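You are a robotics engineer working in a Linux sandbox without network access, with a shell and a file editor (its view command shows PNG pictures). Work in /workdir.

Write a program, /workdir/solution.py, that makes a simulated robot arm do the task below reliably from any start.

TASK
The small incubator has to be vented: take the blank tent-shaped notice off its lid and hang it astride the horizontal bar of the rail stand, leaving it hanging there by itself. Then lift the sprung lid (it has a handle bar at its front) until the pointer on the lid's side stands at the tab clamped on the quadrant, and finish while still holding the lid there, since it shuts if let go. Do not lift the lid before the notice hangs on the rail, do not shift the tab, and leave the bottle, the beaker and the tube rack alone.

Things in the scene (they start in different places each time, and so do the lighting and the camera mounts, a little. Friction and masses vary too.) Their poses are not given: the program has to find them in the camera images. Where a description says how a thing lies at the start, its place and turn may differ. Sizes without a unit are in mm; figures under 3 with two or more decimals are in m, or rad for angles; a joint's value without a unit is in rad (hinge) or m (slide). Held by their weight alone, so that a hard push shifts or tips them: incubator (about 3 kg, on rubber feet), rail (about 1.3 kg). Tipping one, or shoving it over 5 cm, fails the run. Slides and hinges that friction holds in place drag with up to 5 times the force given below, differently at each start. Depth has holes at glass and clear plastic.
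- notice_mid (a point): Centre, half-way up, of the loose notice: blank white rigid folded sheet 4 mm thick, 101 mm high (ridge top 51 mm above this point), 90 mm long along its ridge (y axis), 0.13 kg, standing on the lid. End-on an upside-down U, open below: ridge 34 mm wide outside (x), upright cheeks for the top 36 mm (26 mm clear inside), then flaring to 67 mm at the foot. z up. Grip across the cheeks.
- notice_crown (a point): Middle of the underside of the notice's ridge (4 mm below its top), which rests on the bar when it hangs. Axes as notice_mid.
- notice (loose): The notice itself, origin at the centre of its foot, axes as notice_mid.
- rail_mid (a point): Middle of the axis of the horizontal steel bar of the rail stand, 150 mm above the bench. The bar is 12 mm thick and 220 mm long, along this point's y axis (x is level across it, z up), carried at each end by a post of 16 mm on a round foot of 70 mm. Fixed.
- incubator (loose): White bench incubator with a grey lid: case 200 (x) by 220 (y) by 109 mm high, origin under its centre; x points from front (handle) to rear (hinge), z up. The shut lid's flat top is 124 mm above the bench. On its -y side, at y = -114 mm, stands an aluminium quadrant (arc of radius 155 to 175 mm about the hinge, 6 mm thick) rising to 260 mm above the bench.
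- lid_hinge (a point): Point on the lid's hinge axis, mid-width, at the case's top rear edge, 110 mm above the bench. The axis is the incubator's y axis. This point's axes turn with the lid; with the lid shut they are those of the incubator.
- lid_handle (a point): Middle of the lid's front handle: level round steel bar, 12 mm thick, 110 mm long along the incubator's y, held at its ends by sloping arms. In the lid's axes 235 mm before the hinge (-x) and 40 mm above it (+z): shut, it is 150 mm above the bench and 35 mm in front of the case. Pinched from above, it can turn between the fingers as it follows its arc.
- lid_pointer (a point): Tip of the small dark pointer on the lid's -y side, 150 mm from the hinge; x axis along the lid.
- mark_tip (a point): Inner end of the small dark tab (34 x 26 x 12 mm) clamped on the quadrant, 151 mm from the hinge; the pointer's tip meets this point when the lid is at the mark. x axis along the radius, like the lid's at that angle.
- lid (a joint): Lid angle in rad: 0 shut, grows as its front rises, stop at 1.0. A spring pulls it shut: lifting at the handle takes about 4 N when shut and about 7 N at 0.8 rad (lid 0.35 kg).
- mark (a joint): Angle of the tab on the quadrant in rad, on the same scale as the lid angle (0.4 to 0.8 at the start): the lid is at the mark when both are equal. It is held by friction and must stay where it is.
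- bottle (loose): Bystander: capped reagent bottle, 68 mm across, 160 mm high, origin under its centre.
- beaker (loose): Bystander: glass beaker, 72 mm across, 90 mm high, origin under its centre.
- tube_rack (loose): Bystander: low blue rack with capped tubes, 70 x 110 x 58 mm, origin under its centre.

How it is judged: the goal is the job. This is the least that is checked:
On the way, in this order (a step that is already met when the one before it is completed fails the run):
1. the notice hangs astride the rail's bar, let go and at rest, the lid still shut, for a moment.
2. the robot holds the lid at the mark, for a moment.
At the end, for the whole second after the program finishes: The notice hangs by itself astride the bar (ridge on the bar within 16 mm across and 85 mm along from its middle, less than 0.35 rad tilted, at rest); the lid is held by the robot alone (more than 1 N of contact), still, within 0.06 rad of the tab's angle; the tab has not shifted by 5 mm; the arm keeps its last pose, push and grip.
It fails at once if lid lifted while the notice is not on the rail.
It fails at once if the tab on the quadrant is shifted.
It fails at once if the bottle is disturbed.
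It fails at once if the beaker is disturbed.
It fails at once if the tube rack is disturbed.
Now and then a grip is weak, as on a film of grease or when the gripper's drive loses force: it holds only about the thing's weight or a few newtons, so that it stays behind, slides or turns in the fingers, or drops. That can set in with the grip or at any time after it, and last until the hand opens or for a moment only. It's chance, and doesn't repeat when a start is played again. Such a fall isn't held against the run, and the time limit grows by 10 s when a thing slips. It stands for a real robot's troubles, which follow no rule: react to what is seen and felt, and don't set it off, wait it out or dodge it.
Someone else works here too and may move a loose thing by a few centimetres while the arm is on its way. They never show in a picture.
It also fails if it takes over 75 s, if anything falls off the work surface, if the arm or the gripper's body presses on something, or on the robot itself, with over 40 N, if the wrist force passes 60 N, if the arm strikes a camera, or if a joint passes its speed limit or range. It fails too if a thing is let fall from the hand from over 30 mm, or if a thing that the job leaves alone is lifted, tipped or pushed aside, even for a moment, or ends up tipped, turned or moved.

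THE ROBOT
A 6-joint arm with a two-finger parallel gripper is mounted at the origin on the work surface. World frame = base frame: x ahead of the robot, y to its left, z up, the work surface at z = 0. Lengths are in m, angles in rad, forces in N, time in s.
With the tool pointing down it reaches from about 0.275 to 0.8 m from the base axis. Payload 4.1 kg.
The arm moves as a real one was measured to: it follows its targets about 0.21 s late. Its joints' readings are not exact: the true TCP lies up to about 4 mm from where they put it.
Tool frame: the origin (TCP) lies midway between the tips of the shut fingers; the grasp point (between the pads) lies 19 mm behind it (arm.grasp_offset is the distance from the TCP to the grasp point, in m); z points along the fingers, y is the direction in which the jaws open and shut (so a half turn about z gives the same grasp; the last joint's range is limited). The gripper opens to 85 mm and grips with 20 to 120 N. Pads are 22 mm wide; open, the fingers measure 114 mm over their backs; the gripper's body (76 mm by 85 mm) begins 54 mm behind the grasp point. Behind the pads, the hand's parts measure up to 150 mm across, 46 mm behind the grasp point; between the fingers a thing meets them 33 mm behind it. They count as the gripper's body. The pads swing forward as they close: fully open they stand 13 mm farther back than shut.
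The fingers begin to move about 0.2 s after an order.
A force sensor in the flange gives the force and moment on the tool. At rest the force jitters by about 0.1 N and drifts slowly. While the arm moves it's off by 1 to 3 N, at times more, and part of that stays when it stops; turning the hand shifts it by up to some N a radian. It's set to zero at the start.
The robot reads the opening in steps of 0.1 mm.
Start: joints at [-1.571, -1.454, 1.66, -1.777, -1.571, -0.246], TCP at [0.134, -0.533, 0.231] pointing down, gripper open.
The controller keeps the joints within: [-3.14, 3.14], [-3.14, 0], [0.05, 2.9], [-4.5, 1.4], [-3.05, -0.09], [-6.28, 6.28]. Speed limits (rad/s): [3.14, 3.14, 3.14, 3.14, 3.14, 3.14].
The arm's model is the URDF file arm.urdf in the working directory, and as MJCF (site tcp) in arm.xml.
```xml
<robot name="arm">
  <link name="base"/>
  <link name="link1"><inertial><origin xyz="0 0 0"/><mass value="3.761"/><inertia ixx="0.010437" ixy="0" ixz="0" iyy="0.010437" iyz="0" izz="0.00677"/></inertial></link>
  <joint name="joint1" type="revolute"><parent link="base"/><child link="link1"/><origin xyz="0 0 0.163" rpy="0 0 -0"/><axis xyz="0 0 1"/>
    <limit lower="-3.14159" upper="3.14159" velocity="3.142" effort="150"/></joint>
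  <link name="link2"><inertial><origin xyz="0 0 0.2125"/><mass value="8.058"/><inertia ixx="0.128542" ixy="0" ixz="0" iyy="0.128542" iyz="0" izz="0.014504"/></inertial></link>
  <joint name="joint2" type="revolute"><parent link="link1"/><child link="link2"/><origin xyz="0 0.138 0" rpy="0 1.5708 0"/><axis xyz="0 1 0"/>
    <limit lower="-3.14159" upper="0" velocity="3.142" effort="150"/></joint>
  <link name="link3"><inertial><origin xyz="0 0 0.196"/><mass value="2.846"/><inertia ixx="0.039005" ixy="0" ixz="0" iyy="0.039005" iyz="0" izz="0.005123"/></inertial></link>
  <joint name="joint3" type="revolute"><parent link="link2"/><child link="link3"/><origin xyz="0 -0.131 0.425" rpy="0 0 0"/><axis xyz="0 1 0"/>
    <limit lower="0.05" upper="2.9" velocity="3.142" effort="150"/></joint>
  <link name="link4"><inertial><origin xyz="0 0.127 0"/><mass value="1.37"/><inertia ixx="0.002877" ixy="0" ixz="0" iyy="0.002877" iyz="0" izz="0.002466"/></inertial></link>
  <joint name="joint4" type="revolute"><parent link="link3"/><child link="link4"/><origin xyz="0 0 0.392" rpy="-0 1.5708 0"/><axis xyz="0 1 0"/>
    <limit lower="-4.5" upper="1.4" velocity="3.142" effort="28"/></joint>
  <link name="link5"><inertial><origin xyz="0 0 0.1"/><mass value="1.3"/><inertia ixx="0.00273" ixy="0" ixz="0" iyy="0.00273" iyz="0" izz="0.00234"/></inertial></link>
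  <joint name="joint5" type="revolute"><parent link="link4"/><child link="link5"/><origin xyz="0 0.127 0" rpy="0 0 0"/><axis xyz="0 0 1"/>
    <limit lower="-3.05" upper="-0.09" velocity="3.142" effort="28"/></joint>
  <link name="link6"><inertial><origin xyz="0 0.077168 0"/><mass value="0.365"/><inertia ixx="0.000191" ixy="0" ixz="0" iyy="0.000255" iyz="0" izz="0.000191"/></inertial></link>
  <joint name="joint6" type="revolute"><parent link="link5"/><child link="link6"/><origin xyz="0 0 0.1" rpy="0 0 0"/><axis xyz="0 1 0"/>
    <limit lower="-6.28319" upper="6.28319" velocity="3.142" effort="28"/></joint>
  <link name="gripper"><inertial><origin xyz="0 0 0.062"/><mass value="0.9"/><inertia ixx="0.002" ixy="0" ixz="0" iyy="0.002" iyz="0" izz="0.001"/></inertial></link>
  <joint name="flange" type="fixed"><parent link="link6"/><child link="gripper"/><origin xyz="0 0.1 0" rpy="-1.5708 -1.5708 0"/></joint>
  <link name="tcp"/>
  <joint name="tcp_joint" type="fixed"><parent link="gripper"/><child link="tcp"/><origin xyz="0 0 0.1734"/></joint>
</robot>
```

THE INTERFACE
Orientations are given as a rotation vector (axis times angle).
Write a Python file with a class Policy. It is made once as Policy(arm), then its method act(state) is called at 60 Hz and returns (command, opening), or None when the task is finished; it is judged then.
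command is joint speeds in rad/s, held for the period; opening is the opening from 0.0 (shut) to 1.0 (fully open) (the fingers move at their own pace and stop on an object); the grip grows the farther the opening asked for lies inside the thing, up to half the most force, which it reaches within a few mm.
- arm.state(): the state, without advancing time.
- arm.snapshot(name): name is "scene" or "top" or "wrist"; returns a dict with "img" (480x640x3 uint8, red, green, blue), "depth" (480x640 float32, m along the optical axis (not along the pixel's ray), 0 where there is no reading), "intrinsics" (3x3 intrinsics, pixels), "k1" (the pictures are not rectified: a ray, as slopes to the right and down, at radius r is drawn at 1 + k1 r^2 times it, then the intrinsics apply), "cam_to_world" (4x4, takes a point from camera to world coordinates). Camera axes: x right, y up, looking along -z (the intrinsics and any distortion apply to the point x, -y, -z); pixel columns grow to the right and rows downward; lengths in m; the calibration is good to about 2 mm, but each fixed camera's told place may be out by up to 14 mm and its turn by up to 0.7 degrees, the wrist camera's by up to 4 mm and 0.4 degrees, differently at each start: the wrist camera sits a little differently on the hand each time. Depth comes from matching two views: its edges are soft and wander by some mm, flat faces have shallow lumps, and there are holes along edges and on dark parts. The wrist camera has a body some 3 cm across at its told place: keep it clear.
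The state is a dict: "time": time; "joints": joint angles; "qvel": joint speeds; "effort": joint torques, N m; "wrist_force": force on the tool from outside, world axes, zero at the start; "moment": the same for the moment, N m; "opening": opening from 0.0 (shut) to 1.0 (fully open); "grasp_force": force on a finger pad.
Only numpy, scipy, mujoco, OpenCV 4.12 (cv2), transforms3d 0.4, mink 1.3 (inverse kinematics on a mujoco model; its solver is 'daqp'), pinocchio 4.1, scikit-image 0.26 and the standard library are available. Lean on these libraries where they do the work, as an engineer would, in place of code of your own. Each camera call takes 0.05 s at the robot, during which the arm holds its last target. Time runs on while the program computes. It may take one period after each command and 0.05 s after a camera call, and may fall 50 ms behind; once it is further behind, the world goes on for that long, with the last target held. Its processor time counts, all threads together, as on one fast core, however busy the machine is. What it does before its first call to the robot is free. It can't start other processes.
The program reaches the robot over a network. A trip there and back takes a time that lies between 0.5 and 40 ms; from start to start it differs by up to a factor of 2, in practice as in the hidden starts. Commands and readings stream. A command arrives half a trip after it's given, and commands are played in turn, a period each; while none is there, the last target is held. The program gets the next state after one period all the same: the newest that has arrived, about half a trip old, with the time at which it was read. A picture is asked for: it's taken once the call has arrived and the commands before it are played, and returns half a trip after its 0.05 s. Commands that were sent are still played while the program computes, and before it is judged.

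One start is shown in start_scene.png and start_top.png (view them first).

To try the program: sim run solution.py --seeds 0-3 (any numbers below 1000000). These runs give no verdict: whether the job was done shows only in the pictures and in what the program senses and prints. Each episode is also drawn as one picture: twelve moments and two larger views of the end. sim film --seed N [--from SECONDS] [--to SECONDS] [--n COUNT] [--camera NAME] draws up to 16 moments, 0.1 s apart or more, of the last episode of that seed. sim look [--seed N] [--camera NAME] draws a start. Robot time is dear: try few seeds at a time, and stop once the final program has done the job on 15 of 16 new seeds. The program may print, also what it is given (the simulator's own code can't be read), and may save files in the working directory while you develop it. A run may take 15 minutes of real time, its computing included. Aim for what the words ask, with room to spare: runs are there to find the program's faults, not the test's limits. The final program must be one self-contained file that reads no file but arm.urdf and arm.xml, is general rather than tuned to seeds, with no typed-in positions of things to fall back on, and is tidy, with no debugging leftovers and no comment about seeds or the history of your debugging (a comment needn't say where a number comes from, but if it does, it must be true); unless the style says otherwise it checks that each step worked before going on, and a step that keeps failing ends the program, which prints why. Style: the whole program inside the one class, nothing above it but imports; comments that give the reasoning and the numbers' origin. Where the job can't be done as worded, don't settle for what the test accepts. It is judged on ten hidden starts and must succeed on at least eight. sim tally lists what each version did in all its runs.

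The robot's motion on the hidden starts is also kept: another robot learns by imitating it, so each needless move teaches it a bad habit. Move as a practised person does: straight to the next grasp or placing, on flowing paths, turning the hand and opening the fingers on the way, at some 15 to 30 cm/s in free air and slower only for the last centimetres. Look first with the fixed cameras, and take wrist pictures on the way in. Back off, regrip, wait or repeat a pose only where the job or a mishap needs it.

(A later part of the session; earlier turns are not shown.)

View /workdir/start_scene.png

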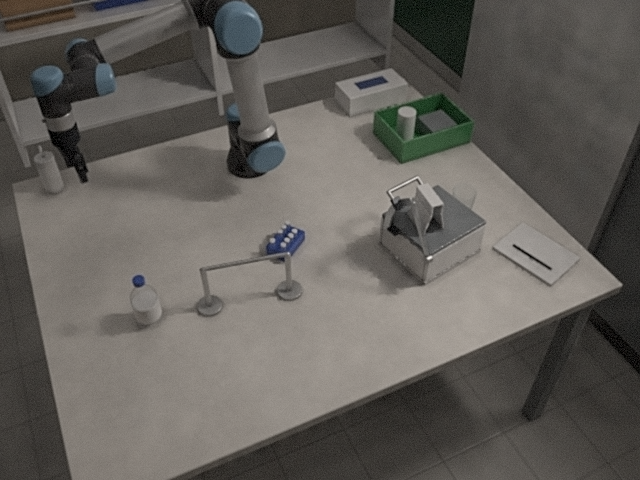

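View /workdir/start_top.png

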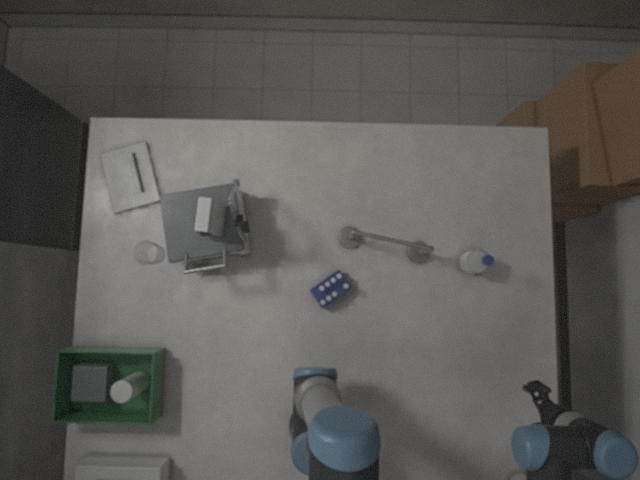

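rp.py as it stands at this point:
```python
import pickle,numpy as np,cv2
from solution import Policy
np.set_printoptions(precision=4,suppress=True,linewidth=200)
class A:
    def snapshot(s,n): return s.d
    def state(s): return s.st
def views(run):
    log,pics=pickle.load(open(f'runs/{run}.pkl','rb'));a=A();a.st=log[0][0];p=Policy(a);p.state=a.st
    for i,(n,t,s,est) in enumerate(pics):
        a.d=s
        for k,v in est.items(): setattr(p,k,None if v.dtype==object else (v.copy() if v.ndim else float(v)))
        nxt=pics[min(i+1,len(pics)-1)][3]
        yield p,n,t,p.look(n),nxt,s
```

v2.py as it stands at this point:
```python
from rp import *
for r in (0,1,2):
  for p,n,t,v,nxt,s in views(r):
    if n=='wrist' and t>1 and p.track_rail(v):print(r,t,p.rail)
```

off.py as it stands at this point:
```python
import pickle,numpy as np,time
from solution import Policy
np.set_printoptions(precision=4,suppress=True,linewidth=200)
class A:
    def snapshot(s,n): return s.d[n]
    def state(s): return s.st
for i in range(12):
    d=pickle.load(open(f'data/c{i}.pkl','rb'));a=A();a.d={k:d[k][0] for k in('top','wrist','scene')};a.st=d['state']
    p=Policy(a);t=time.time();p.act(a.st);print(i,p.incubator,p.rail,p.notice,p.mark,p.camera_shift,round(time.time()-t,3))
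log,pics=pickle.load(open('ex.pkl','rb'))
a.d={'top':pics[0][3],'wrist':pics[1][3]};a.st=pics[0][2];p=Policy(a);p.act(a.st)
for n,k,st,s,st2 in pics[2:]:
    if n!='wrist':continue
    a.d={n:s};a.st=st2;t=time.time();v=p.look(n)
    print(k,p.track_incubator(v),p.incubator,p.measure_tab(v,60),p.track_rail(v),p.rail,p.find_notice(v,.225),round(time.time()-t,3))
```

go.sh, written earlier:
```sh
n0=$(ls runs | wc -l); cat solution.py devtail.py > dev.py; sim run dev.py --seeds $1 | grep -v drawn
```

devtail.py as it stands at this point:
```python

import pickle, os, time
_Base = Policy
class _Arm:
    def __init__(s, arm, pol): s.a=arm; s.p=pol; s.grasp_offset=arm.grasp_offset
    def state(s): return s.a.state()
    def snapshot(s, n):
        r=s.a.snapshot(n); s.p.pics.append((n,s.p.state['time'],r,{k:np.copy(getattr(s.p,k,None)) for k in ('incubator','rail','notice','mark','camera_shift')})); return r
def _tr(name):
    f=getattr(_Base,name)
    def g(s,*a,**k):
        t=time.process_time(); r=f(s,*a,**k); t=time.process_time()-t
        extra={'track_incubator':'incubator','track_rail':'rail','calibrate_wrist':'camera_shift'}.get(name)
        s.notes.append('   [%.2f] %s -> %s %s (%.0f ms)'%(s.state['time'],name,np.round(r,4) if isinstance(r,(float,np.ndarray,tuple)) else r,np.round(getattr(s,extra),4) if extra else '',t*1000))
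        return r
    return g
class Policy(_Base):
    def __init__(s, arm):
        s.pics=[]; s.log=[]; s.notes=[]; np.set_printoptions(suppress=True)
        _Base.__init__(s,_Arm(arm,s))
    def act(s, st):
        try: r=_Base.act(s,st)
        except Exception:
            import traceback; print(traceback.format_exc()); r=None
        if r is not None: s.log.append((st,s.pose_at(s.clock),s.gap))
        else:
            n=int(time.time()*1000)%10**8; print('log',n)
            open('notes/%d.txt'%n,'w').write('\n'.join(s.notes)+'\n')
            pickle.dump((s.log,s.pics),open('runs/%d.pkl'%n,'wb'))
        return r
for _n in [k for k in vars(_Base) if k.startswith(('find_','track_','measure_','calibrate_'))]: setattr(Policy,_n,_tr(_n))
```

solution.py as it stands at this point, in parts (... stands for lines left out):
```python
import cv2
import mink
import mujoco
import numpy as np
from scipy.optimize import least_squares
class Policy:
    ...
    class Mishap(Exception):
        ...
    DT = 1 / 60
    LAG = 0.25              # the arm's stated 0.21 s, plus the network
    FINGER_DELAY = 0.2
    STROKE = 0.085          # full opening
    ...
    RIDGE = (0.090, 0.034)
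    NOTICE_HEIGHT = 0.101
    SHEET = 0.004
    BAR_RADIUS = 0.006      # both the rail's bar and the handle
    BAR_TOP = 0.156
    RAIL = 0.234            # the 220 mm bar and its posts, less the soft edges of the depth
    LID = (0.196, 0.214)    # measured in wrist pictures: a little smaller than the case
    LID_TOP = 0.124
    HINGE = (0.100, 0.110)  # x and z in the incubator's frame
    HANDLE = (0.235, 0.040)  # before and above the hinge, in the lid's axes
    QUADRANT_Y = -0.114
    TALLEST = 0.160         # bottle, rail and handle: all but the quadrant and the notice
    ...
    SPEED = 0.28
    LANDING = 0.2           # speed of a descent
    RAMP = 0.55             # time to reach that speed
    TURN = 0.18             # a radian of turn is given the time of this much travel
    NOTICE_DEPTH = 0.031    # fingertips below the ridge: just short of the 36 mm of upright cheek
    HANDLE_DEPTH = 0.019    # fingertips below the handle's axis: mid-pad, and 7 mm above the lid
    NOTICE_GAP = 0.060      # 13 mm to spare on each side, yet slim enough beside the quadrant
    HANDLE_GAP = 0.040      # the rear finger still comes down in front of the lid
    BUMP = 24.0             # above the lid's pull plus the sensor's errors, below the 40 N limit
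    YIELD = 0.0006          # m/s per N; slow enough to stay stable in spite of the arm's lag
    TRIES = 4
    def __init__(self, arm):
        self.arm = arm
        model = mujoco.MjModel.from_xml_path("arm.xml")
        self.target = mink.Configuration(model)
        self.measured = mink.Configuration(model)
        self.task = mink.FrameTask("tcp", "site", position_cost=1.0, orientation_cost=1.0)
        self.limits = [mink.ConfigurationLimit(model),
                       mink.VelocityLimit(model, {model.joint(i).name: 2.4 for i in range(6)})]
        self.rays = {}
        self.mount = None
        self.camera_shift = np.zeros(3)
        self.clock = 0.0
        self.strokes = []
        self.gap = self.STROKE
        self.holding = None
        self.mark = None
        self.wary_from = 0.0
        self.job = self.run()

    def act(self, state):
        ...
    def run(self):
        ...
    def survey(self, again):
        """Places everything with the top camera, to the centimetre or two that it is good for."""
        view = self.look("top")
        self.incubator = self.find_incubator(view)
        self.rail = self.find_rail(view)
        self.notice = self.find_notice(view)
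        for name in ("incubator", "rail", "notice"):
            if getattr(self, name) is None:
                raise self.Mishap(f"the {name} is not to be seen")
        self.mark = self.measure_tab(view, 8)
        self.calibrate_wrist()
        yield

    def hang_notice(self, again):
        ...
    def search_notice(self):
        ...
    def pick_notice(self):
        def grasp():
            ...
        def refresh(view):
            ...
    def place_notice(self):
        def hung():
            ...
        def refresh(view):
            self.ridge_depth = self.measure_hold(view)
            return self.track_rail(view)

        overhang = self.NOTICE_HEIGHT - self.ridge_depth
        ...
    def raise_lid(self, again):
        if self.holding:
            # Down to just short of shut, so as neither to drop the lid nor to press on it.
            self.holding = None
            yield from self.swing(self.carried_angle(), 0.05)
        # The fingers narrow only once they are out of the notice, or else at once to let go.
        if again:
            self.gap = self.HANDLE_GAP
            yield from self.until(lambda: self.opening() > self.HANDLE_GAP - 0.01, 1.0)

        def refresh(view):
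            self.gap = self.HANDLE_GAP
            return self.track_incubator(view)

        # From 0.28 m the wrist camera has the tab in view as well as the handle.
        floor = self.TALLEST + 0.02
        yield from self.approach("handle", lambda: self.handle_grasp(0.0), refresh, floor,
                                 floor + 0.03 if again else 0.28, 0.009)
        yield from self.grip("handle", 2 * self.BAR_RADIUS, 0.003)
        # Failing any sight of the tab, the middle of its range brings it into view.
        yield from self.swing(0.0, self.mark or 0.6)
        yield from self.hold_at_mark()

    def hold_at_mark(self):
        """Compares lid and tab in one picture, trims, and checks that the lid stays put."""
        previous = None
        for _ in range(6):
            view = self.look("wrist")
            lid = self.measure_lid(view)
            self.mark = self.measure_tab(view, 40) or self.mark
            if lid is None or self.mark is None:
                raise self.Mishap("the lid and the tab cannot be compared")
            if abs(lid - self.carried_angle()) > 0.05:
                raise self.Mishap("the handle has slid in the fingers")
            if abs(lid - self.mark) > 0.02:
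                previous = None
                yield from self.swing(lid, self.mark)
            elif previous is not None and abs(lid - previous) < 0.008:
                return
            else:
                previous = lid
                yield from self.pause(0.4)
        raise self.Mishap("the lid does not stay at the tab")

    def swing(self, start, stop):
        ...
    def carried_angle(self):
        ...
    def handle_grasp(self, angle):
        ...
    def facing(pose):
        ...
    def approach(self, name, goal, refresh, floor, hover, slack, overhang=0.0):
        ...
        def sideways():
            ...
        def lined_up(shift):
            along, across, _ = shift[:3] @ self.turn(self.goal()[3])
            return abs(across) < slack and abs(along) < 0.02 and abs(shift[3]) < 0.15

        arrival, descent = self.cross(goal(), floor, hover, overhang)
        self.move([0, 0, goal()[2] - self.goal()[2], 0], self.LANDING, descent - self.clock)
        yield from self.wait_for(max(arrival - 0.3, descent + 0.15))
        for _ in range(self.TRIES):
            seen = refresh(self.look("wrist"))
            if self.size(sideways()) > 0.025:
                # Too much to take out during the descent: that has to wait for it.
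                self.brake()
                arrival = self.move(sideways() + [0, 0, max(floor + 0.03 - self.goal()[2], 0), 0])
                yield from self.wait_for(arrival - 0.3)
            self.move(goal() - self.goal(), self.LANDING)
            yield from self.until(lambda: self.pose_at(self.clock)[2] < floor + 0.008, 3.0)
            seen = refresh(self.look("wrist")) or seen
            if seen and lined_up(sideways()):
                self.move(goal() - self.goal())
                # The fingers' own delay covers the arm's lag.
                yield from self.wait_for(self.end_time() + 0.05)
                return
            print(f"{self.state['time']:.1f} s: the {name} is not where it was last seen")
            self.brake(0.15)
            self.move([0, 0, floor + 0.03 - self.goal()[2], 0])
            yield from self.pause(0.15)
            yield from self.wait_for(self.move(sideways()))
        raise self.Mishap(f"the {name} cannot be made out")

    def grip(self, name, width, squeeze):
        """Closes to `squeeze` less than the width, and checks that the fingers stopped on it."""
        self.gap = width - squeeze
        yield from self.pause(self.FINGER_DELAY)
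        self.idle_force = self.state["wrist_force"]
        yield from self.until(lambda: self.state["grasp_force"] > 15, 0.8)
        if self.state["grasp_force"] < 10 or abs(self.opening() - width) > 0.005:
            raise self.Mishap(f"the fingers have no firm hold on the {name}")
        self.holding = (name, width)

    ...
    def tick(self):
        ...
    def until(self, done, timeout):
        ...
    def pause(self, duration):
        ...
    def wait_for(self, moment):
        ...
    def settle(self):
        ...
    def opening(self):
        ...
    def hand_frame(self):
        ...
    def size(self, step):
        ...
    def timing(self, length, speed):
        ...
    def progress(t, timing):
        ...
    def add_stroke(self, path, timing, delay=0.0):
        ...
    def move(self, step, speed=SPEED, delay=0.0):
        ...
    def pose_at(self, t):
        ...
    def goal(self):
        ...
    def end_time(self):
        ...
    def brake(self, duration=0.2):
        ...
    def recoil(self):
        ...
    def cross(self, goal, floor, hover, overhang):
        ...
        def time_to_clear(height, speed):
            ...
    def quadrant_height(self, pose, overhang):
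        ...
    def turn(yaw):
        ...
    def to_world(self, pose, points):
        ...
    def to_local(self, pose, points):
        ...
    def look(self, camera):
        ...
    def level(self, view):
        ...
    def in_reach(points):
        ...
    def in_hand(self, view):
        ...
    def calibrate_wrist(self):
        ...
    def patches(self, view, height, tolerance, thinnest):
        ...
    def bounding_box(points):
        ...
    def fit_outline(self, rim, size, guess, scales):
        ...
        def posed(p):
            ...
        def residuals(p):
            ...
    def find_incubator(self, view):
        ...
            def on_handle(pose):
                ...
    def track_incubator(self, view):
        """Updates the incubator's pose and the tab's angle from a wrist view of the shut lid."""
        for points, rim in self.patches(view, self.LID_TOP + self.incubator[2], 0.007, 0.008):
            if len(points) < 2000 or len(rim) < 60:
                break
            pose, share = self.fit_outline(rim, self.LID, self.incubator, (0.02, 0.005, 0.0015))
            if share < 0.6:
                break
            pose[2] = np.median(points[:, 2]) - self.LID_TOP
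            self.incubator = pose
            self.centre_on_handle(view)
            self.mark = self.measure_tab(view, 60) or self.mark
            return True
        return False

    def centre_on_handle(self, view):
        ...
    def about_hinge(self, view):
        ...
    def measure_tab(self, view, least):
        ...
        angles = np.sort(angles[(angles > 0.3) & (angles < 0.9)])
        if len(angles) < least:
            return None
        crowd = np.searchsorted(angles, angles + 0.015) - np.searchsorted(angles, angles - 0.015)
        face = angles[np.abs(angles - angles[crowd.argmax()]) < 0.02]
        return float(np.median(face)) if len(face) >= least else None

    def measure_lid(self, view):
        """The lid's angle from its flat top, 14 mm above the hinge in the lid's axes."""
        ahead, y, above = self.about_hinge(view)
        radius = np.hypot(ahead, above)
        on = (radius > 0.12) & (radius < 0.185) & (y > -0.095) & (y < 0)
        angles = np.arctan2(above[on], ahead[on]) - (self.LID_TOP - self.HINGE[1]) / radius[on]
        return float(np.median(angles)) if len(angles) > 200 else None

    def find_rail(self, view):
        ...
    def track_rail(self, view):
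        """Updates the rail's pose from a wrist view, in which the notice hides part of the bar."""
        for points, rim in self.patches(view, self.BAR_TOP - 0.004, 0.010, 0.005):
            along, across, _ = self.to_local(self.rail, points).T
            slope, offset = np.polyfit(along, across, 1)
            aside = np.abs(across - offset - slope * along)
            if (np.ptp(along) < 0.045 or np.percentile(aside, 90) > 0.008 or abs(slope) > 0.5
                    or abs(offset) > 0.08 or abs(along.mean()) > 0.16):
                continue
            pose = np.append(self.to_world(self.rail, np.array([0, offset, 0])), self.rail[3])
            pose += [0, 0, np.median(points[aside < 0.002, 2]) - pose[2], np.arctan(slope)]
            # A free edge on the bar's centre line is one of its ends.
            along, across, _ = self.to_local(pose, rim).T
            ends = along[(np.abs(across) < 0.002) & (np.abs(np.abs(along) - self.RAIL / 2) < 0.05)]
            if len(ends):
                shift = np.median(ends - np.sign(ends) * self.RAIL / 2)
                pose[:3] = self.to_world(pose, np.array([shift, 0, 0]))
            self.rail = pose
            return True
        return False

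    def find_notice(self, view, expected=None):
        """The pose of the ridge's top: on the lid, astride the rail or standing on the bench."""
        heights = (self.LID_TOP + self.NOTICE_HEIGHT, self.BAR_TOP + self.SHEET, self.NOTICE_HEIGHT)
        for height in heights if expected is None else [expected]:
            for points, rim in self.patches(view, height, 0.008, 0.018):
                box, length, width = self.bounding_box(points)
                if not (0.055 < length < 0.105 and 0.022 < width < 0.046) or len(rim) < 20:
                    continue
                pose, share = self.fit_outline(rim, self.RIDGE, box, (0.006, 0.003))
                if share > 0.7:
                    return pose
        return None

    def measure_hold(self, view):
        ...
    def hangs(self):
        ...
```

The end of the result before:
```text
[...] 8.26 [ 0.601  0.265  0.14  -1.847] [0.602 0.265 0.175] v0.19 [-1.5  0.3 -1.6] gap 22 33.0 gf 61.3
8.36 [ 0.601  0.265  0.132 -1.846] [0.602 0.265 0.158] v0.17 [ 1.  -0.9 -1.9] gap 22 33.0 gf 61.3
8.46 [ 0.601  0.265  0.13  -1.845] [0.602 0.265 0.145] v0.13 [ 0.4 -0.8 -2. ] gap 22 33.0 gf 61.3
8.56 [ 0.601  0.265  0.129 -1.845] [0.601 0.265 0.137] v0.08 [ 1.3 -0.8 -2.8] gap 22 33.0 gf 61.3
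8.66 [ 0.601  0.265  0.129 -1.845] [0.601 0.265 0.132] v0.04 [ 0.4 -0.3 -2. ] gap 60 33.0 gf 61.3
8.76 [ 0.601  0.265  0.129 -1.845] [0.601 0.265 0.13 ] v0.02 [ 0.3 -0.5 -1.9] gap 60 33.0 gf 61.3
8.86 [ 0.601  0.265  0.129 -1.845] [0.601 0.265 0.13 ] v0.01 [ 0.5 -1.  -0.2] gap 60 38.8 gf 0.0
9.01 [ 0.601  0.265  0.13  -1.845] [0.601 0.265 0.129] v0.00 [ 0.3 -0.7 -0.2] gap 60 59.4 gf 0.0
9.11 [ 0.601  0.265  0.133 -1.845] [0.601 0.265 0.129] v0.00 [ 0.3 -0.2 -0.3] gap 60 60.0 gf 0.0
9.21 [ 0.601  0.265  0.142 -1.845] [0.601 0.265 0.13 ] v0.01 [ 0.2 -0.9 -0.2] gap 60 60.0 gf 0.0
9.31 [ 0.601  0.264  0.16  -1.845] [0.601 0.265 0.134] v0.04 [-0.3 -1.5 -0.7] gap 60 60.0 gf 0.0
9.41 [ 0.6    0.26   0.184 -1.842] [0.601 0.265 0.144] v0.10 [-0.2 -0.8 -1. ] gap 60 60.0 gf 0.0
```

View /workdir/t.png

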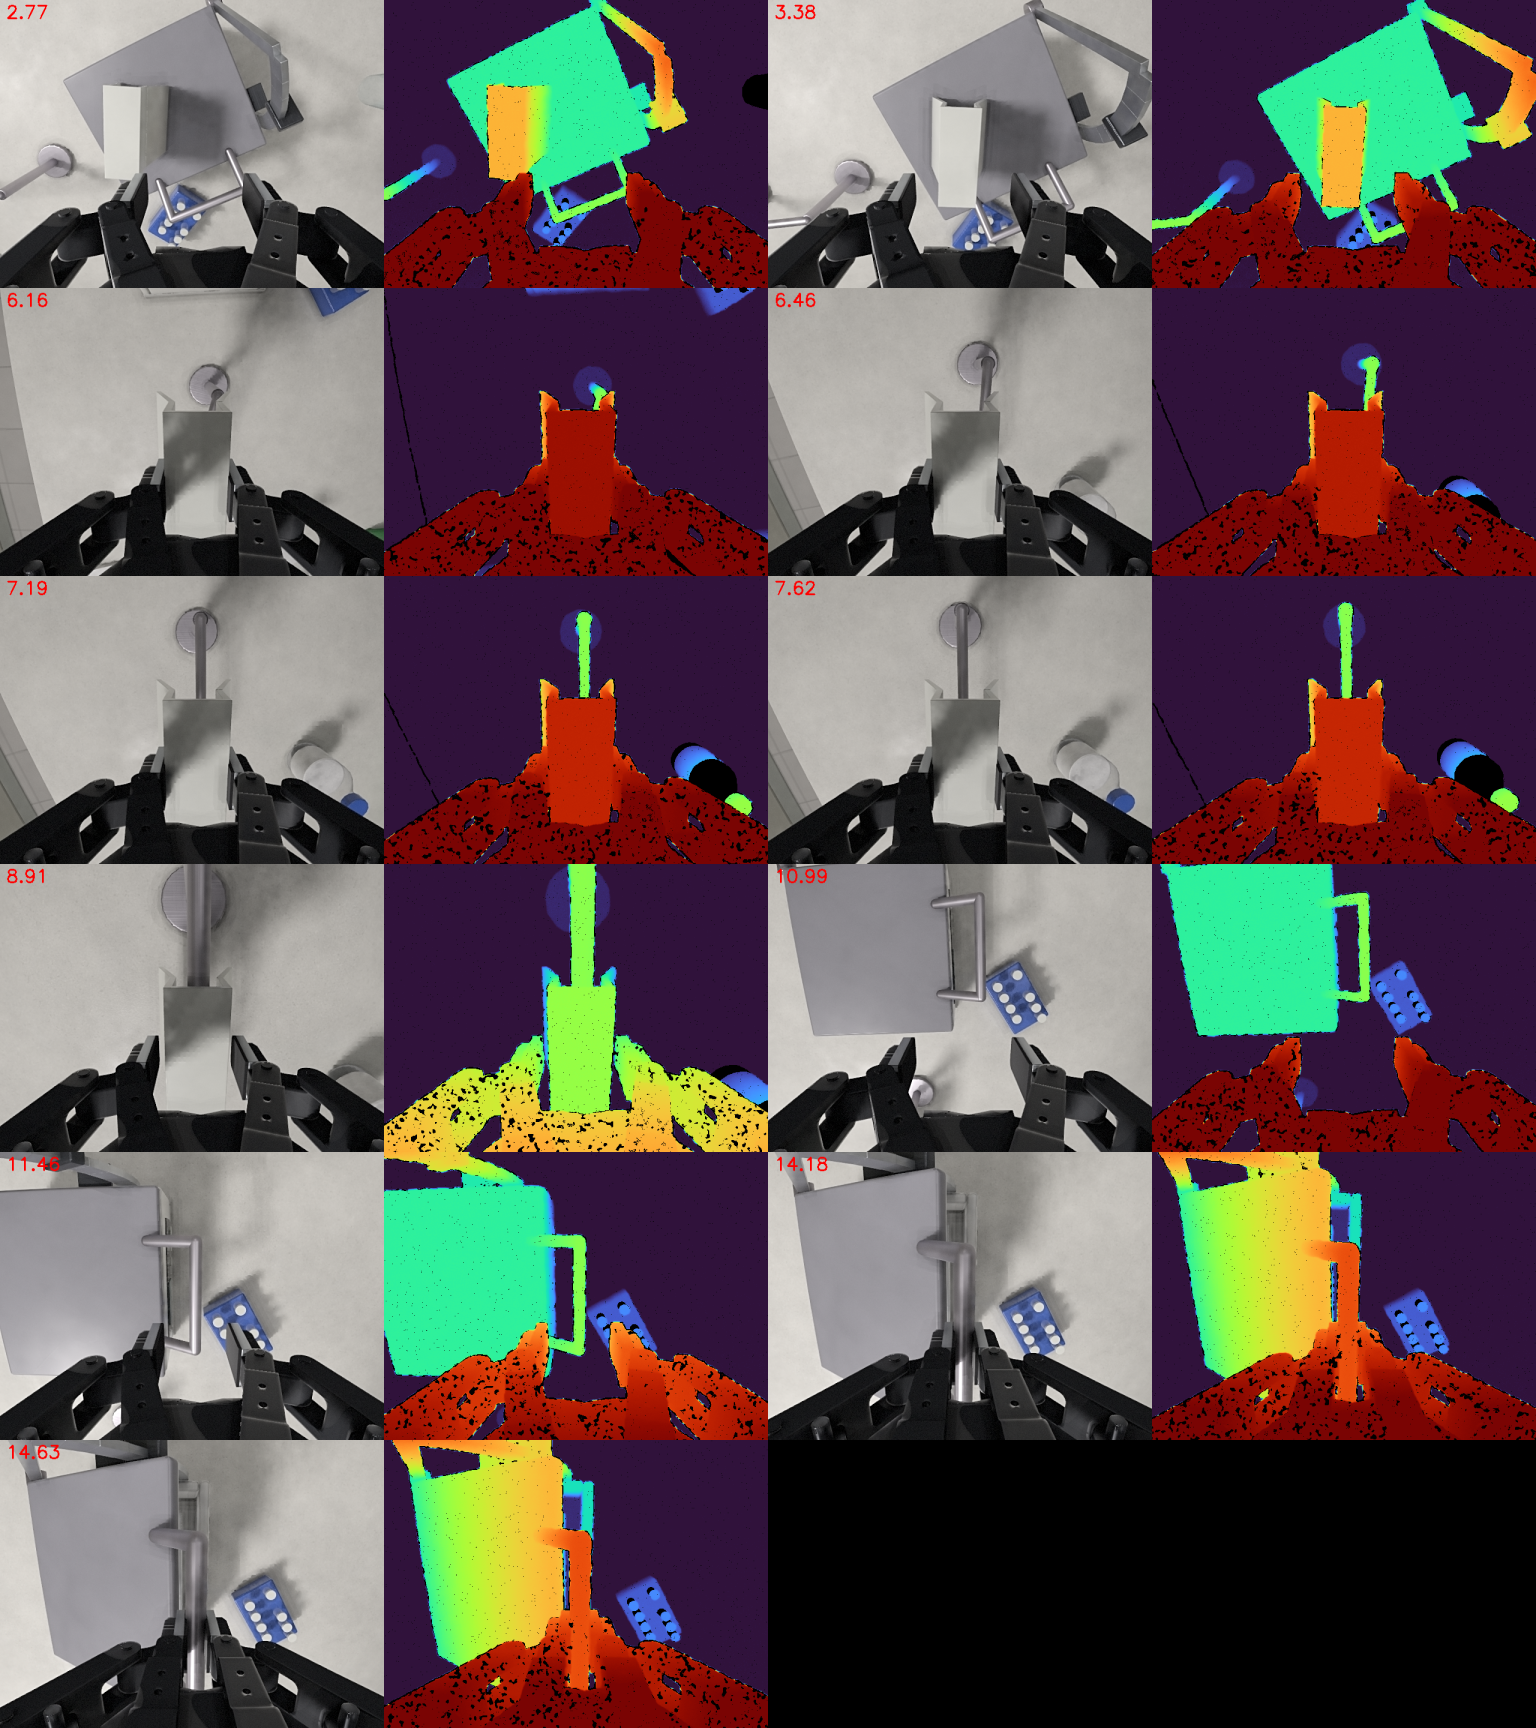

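```bash
cd /workdir; sim film --seed 2 --from 7.7 --to 9.2 --n 16 --camera wrist; cat > v2.py <<'E'
from rp import *
for r in (23775699,23778354):
  for p,n,t,v,nxt,s in views(r):
    if n=='wrist' and 6<t<9.3:
        for pts,rim in p.patches(v,.152,.01,.005):
            if pts[:,1].mean()*(1 if r==23775699 else -1)>0.05: k=np.argsort(pts[:,1])[:30];print(r,t,pts[k].mean(0),len(pts))
E
python v2.py; ls -t pics | head -3
```

```text
picture: /workdir/pics/part_0_2.png
23775699 6.1583 [0.5851 0.1327 0.1497] 90
23775699 6.4583 [0.5717 0.1545 0.1507] 288
23775699 7.1917 [0.5714 0.1541 0.1502] 566
23775699 7.1917 [0.4359 0.4232 0.1516] 231
23775699 7.625 [0.5708 0.1543 0.1503] 645
23775699 7.625 [0.4354 0.4232 0.1526] 285
23775699 8.9083 [0.5771 0.1662 0.1527] 7470
23775699 8.9083 [0.6255 0.2466 0.1542] 168
23775699 8.9083 [0.5749 0.2607 0.1531] 155
23778354 7.5917 [ 0.5319 -0.2892  0.1509] 596
23778354 7.8583 [ 0.5296 -0.3005  0.1487] 651
23778354 9.1417 [ 0.5507 -0.2942  0.1486] 7929
23778354 9.1417 [ 0.5427 -0.1916  0.1563] 212
part_0_2.png
film_19_3.png
film_19_2.png
```

View /workdir/pics/part_0_2.png

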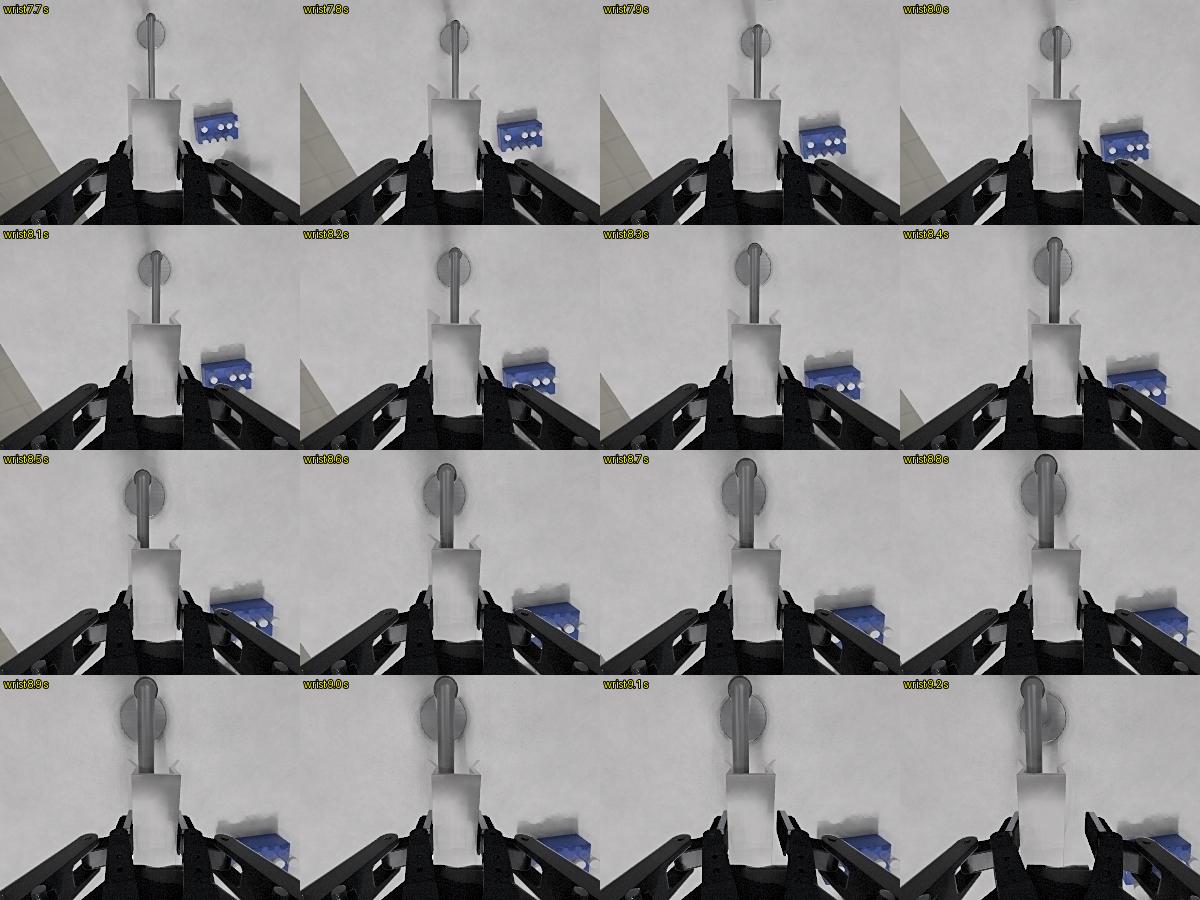

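```bash
cd /workdir; python - <<'E'
s=open('solution.py').read()
s=s.replace("""            if self.size(sideways()) > 0.025:
""","""            if np.linalg.norm(sideways()[:2]) > 0.028 or abs(sideways()[3]) > 0.3:
""")
s=s.replace("abs(along) < 0.02 and abs(shift[3]) < 0.15","abs(along) < 2.2 * slack and abs(shift[3]) < 0.2")
s=s.replace("""                # The fingers' own delay covers the arm's lag.
                yield from self.wait_for(self.end_time() + 0.05)
                return
""","""                yield from self.wait_for(self.end_time() - 0.03)
                yield from self.centre(name, goal, refresh)
                return
""")
s=s.replace('''    def grip(self''','''    def centre(self, name, goal, refresh):
        """A last look as the arm's lag runs out, in case the thing was moved during the descent."""
        for _ in range(2 * self.TRIES):
            refresh(self.look("wrist"))
            shift = (goal() - self.goal()) * [1, 1, 0, 1]
            along, across, _ = shift[:3] @ self.turn(self.goal()[3])
            if abs(across) < 0.004 and abs(along) < 0.015:
                return
            if np.hypot(along, across) > 0.05:
                break
            print(f"{self.state['time']:.1f} s: following the {name}, which has shifted")
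            self.move(shift, 0.1)
            yield from self.settle()
        raise self.Mishap(f"the hand is not in line with the {name}")

    def grip(self''')
s=s.replace("""            self.ridge_depth = self.measure_hold(view)
""","""            self.ridge_depth = self.measure_hold(view)
            # Blank out the notice itself, which ends up level with the bar.
            view[np.all(np.abs(self.in_hand(view)[..., :2]) < (0.053, 0.04), axis=-1)] = np.nan
""")
s=s.replace("""            if (np.ptp(along) < 0.045 or""","""            if (np.ptp(along) < 0.03 or""")
s=s.replace("""            pose = np.append(self.to_world(self.rail, np.array([0, offset, 0])), self.rail[3])
""","""            # A short piece says little about the bar's direction.
            slope *= np.ptp(along) ** 2 / (np.ptp(along) ** 2 + 0.04 ** 2)
            offset = across.mean() - slope * along.mean()
            pose = np.append(self.to_world(self.rail, np.array([0, offset, 0])), self.rail[3])
""")
s=s.replace("""            for points, rim in self.patches(view, height, 0.008, 0.018):""","""            # On the rail, the 12 mm bar has to be cut away from the ridge.
            thinnest = 0.018 if abs(height - self.BAR_TOP) < 0.015 else 0.008
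            for points, rim in self.patches(view, height, 0.008, thinnest):""")
# tab readings
s=s.replace("        self.mark = None\n","        self.tab_readings = []\n")
s=s.replace("        self.mark = self.measure_tab(view, 8)\n","""        # Failing any sight of the tab, the middle of its range will bring it into view.
        self.mark = self.measure_tab(view, 8) or 0.6
""")
s=s.replace("""        # Failing any sight of the tab, the middle of its range brings it into view.
        yield from self.swing(0.0, self.mark or 0.6)""","""        yield from self.swing(0.0, self.mark)""")
s=s.replace("""            self.mark = self.measure_tab(view, 40) or self.mark
            if lid is None or self.mark is None:""","""            self.track_tab(view)
            if lid is None or not self.tab_readings:""")
s=s.replace("            self.mark = self.measure_tab(view, 60) or self.mark\n","            self.track_tab(view)\n")
s=s.replace('''    def measure_lid(''','''    def track_tab(self, view):
        """Pools the wrist camera's readings of the tab, which differ by 0.01 rad or so."""
        angle = self.measure_tab(view, 40)
        if angle is not None:
            self.tab_readings.append(angle)
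            self.mark = float(np.median(self.tab_readings))

    def measure_lid(''')
s=s.replace("abs(lid - self.mark) > 0.02:","abs(lid - self.mark) > 0.022:")
s=s.replace('2 * self.BAR_RADIUS, 0.003)','2 * self.BAR_RADIUS, 0.002)')
open('solution.py','w').write(s)
E
sed -i "s/'calibrate_wrist':'camera_shift'/'calibrate_wrist':'camera_shift','track_tab':'mark'/; s/k.startswith(('find_','track_','measure_','calibrate_'))/k.startswith(('find_','track_','measure_','calibrate_')) and k!='track_tab'/" devtail.py
python off.py | head -12| cut -c1-150; sh go.sh 4-9
```

```text
0 [ 0.5397  0.2561  0.     -0.2424] [ 0.6088 -0.0947  0.156   1.7357] [0.5652 0.25   0.2248 2.4284] 0.6832944630390169 [ 0.     -0.0015  0.    ] 0.061
1 [ 0.4781 -0.1827  0.      0.2337] [0.5418 0.358  0.156  1.5013] [ 0.4644 -0.1798  0.2241  2.9504] 0.8027442356539047 [0.     0.0025 0.    ] 0.055
2 [ 0.5311  0.2973  0.     -0.2141] [ 0.5803 -0.1979  0.156   1.2227] [0.5684 0.3056 0.2247 0.9583] 0.7350393056826441 [ 0.     -0.0007  0.    ] 0.052
3 [ 0.5971 -0.1341  0.      0.0577] [0.6152 0.2324 0.156  1.2943] [ 0.6071 -0.1018  0.2249  2.6997] 0.5463060082582893 [ 0.     -0.0004  0.    ] 0.054
4 [ 0.5971  0.1559  0.     -0.2343] [ 0.6464 -0.1696  0.156   1.2753] [0.6378 0.123  0.224  1.2228] 0.4944051755021325 [ 0.     -0.0002  0.    ] 0.051
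5 [ 0.536  -0.3013  0.     -0.1109] [0.6807 0.236  0.156  1.1984] [ 0.5567 -0.2879  0.2242  1.9982] 0.43108369312870587 [ 0.     -0.0012  0.    ] 0.05
6 [ 0.5898  0.2225  0.     -0.0685] [ 0.579  -0.1491  0.156   1.4479] [0.6192 0.1957 0.2245 1.8005] 0.6344083500402543 [ 0.     -0.0014  0.    ] 0.054
7 [ 0.5811 -0.1931  0.     -0.1114] [0.637  0.2783 0.156  1.8431] [ 0.575  -0.194   0.2252  0.0716] 0.44379599160868355 [0.     0.0009 0.    ] 0.052
8 [0.5291 0.1663 0.     0.1372] [ 0.6238 -0.3284  0.156   1.481 ] [0.5553 0.1967 0.2259 1.6244] 0.5392243189754294 [0.     0.0012 0.    ] 0.05
9 [ 0.5576 -0.2854  0.      0.1049] [0.5847 0.2623 0.156  1.8925] [ 0.564  -0.2623  0.2249  1.7816] 0.8352688072969336 [ 0.     -0.0018  0.    ] 0.051
10 [ 0.5834  0.2861  0.     -0.1893] [ 0.5366 -0.2792  0.156   1.8378] [0.624  0.291  0.2255 3.1382] 0.8128892762793994 [0.     0.0022 0.    ] 0.051
11 [ 0.5416  0.2252  0.     -0.2215] [ 0.5419 -0.0743  0.156   1.2842] [0.5849 0.1943 0.2254 1.3695] 0.6208307749799404 [ 0.     -0.0012  0.    ] 0.05
seed 4: ran (15.01 s, 0.06 s of it while the program computed)
  peaks (forces smoothed over 0.04 s; joint_speed as a share of its limit): {'wrist_N': 13.46, 'joint_speed': 0.27}
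  printed:
    The notice hangs on the rail and the lid is held at the tab.
    log 23878218
seed 5: ran (15.15 s, 0.07 s of it while the program computed)
  peaks (forces smoothed over 0.04 s; joint_speed as a share of its limit): {'wrist_N': 13.8, 'joint_speed': 0.29}
  printed:
    The notice hangs on the rail and the lid is held at the tab.
    log 23877767
seed 6: ran (15.71 s, 0.06 s of it while the program computed)
  peaks (forces smoothed over 0.04 s; joint_speed as a share of its limit): {'wrist_N': 10.28, 'joint_speed': 0.22}
  printed:
    The notice hangs on the rail and the lid is held at the tab.
    log 23878179
seed 7: ran (14.71 s, 0.05 s of it while the program computed)
  peaks (forces smoothed over 0.04 s; joint_speed as a share of its limit): {'wrist_N': 13.2, 'joint_speed': 0.46}
  printed:
    The notice hangs on the rail and the lid is held at the tab.
    log 23878096
seed 8: ran (17.0 s, 0.05 s of it while the program computed)
  peaks (forces smoothed over 0.04 s; joint_speed as a share of its limit): {'wrist_N': 13.33, 'joint_speed': 0.26}; upsets: ['rail was moved 16 mm at 8.2 s']
  printed:
    8.6 s: following the rail, which has shifted
    The notice hangs on the rail and the lid is held at the tab.
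    log 23905026
seed 9: ran (19.32 s)
  peaks (forces smoothed over 0.04 s; joint_speed as a share of its limit): {'wrist_N': 9.71, 'joint_speed': 0.19}; upsets: ['rail was moved 22 mm at 8.1 s']
  printed:
    6.4 s: the rail is not where it was last seen
    8.4 s: following the rail, which has shifted
    9.2 s: following the rail, which has shifted
    The notice hangs on the rail and the lid is held at the tab.
    log 23908708
6 run
```

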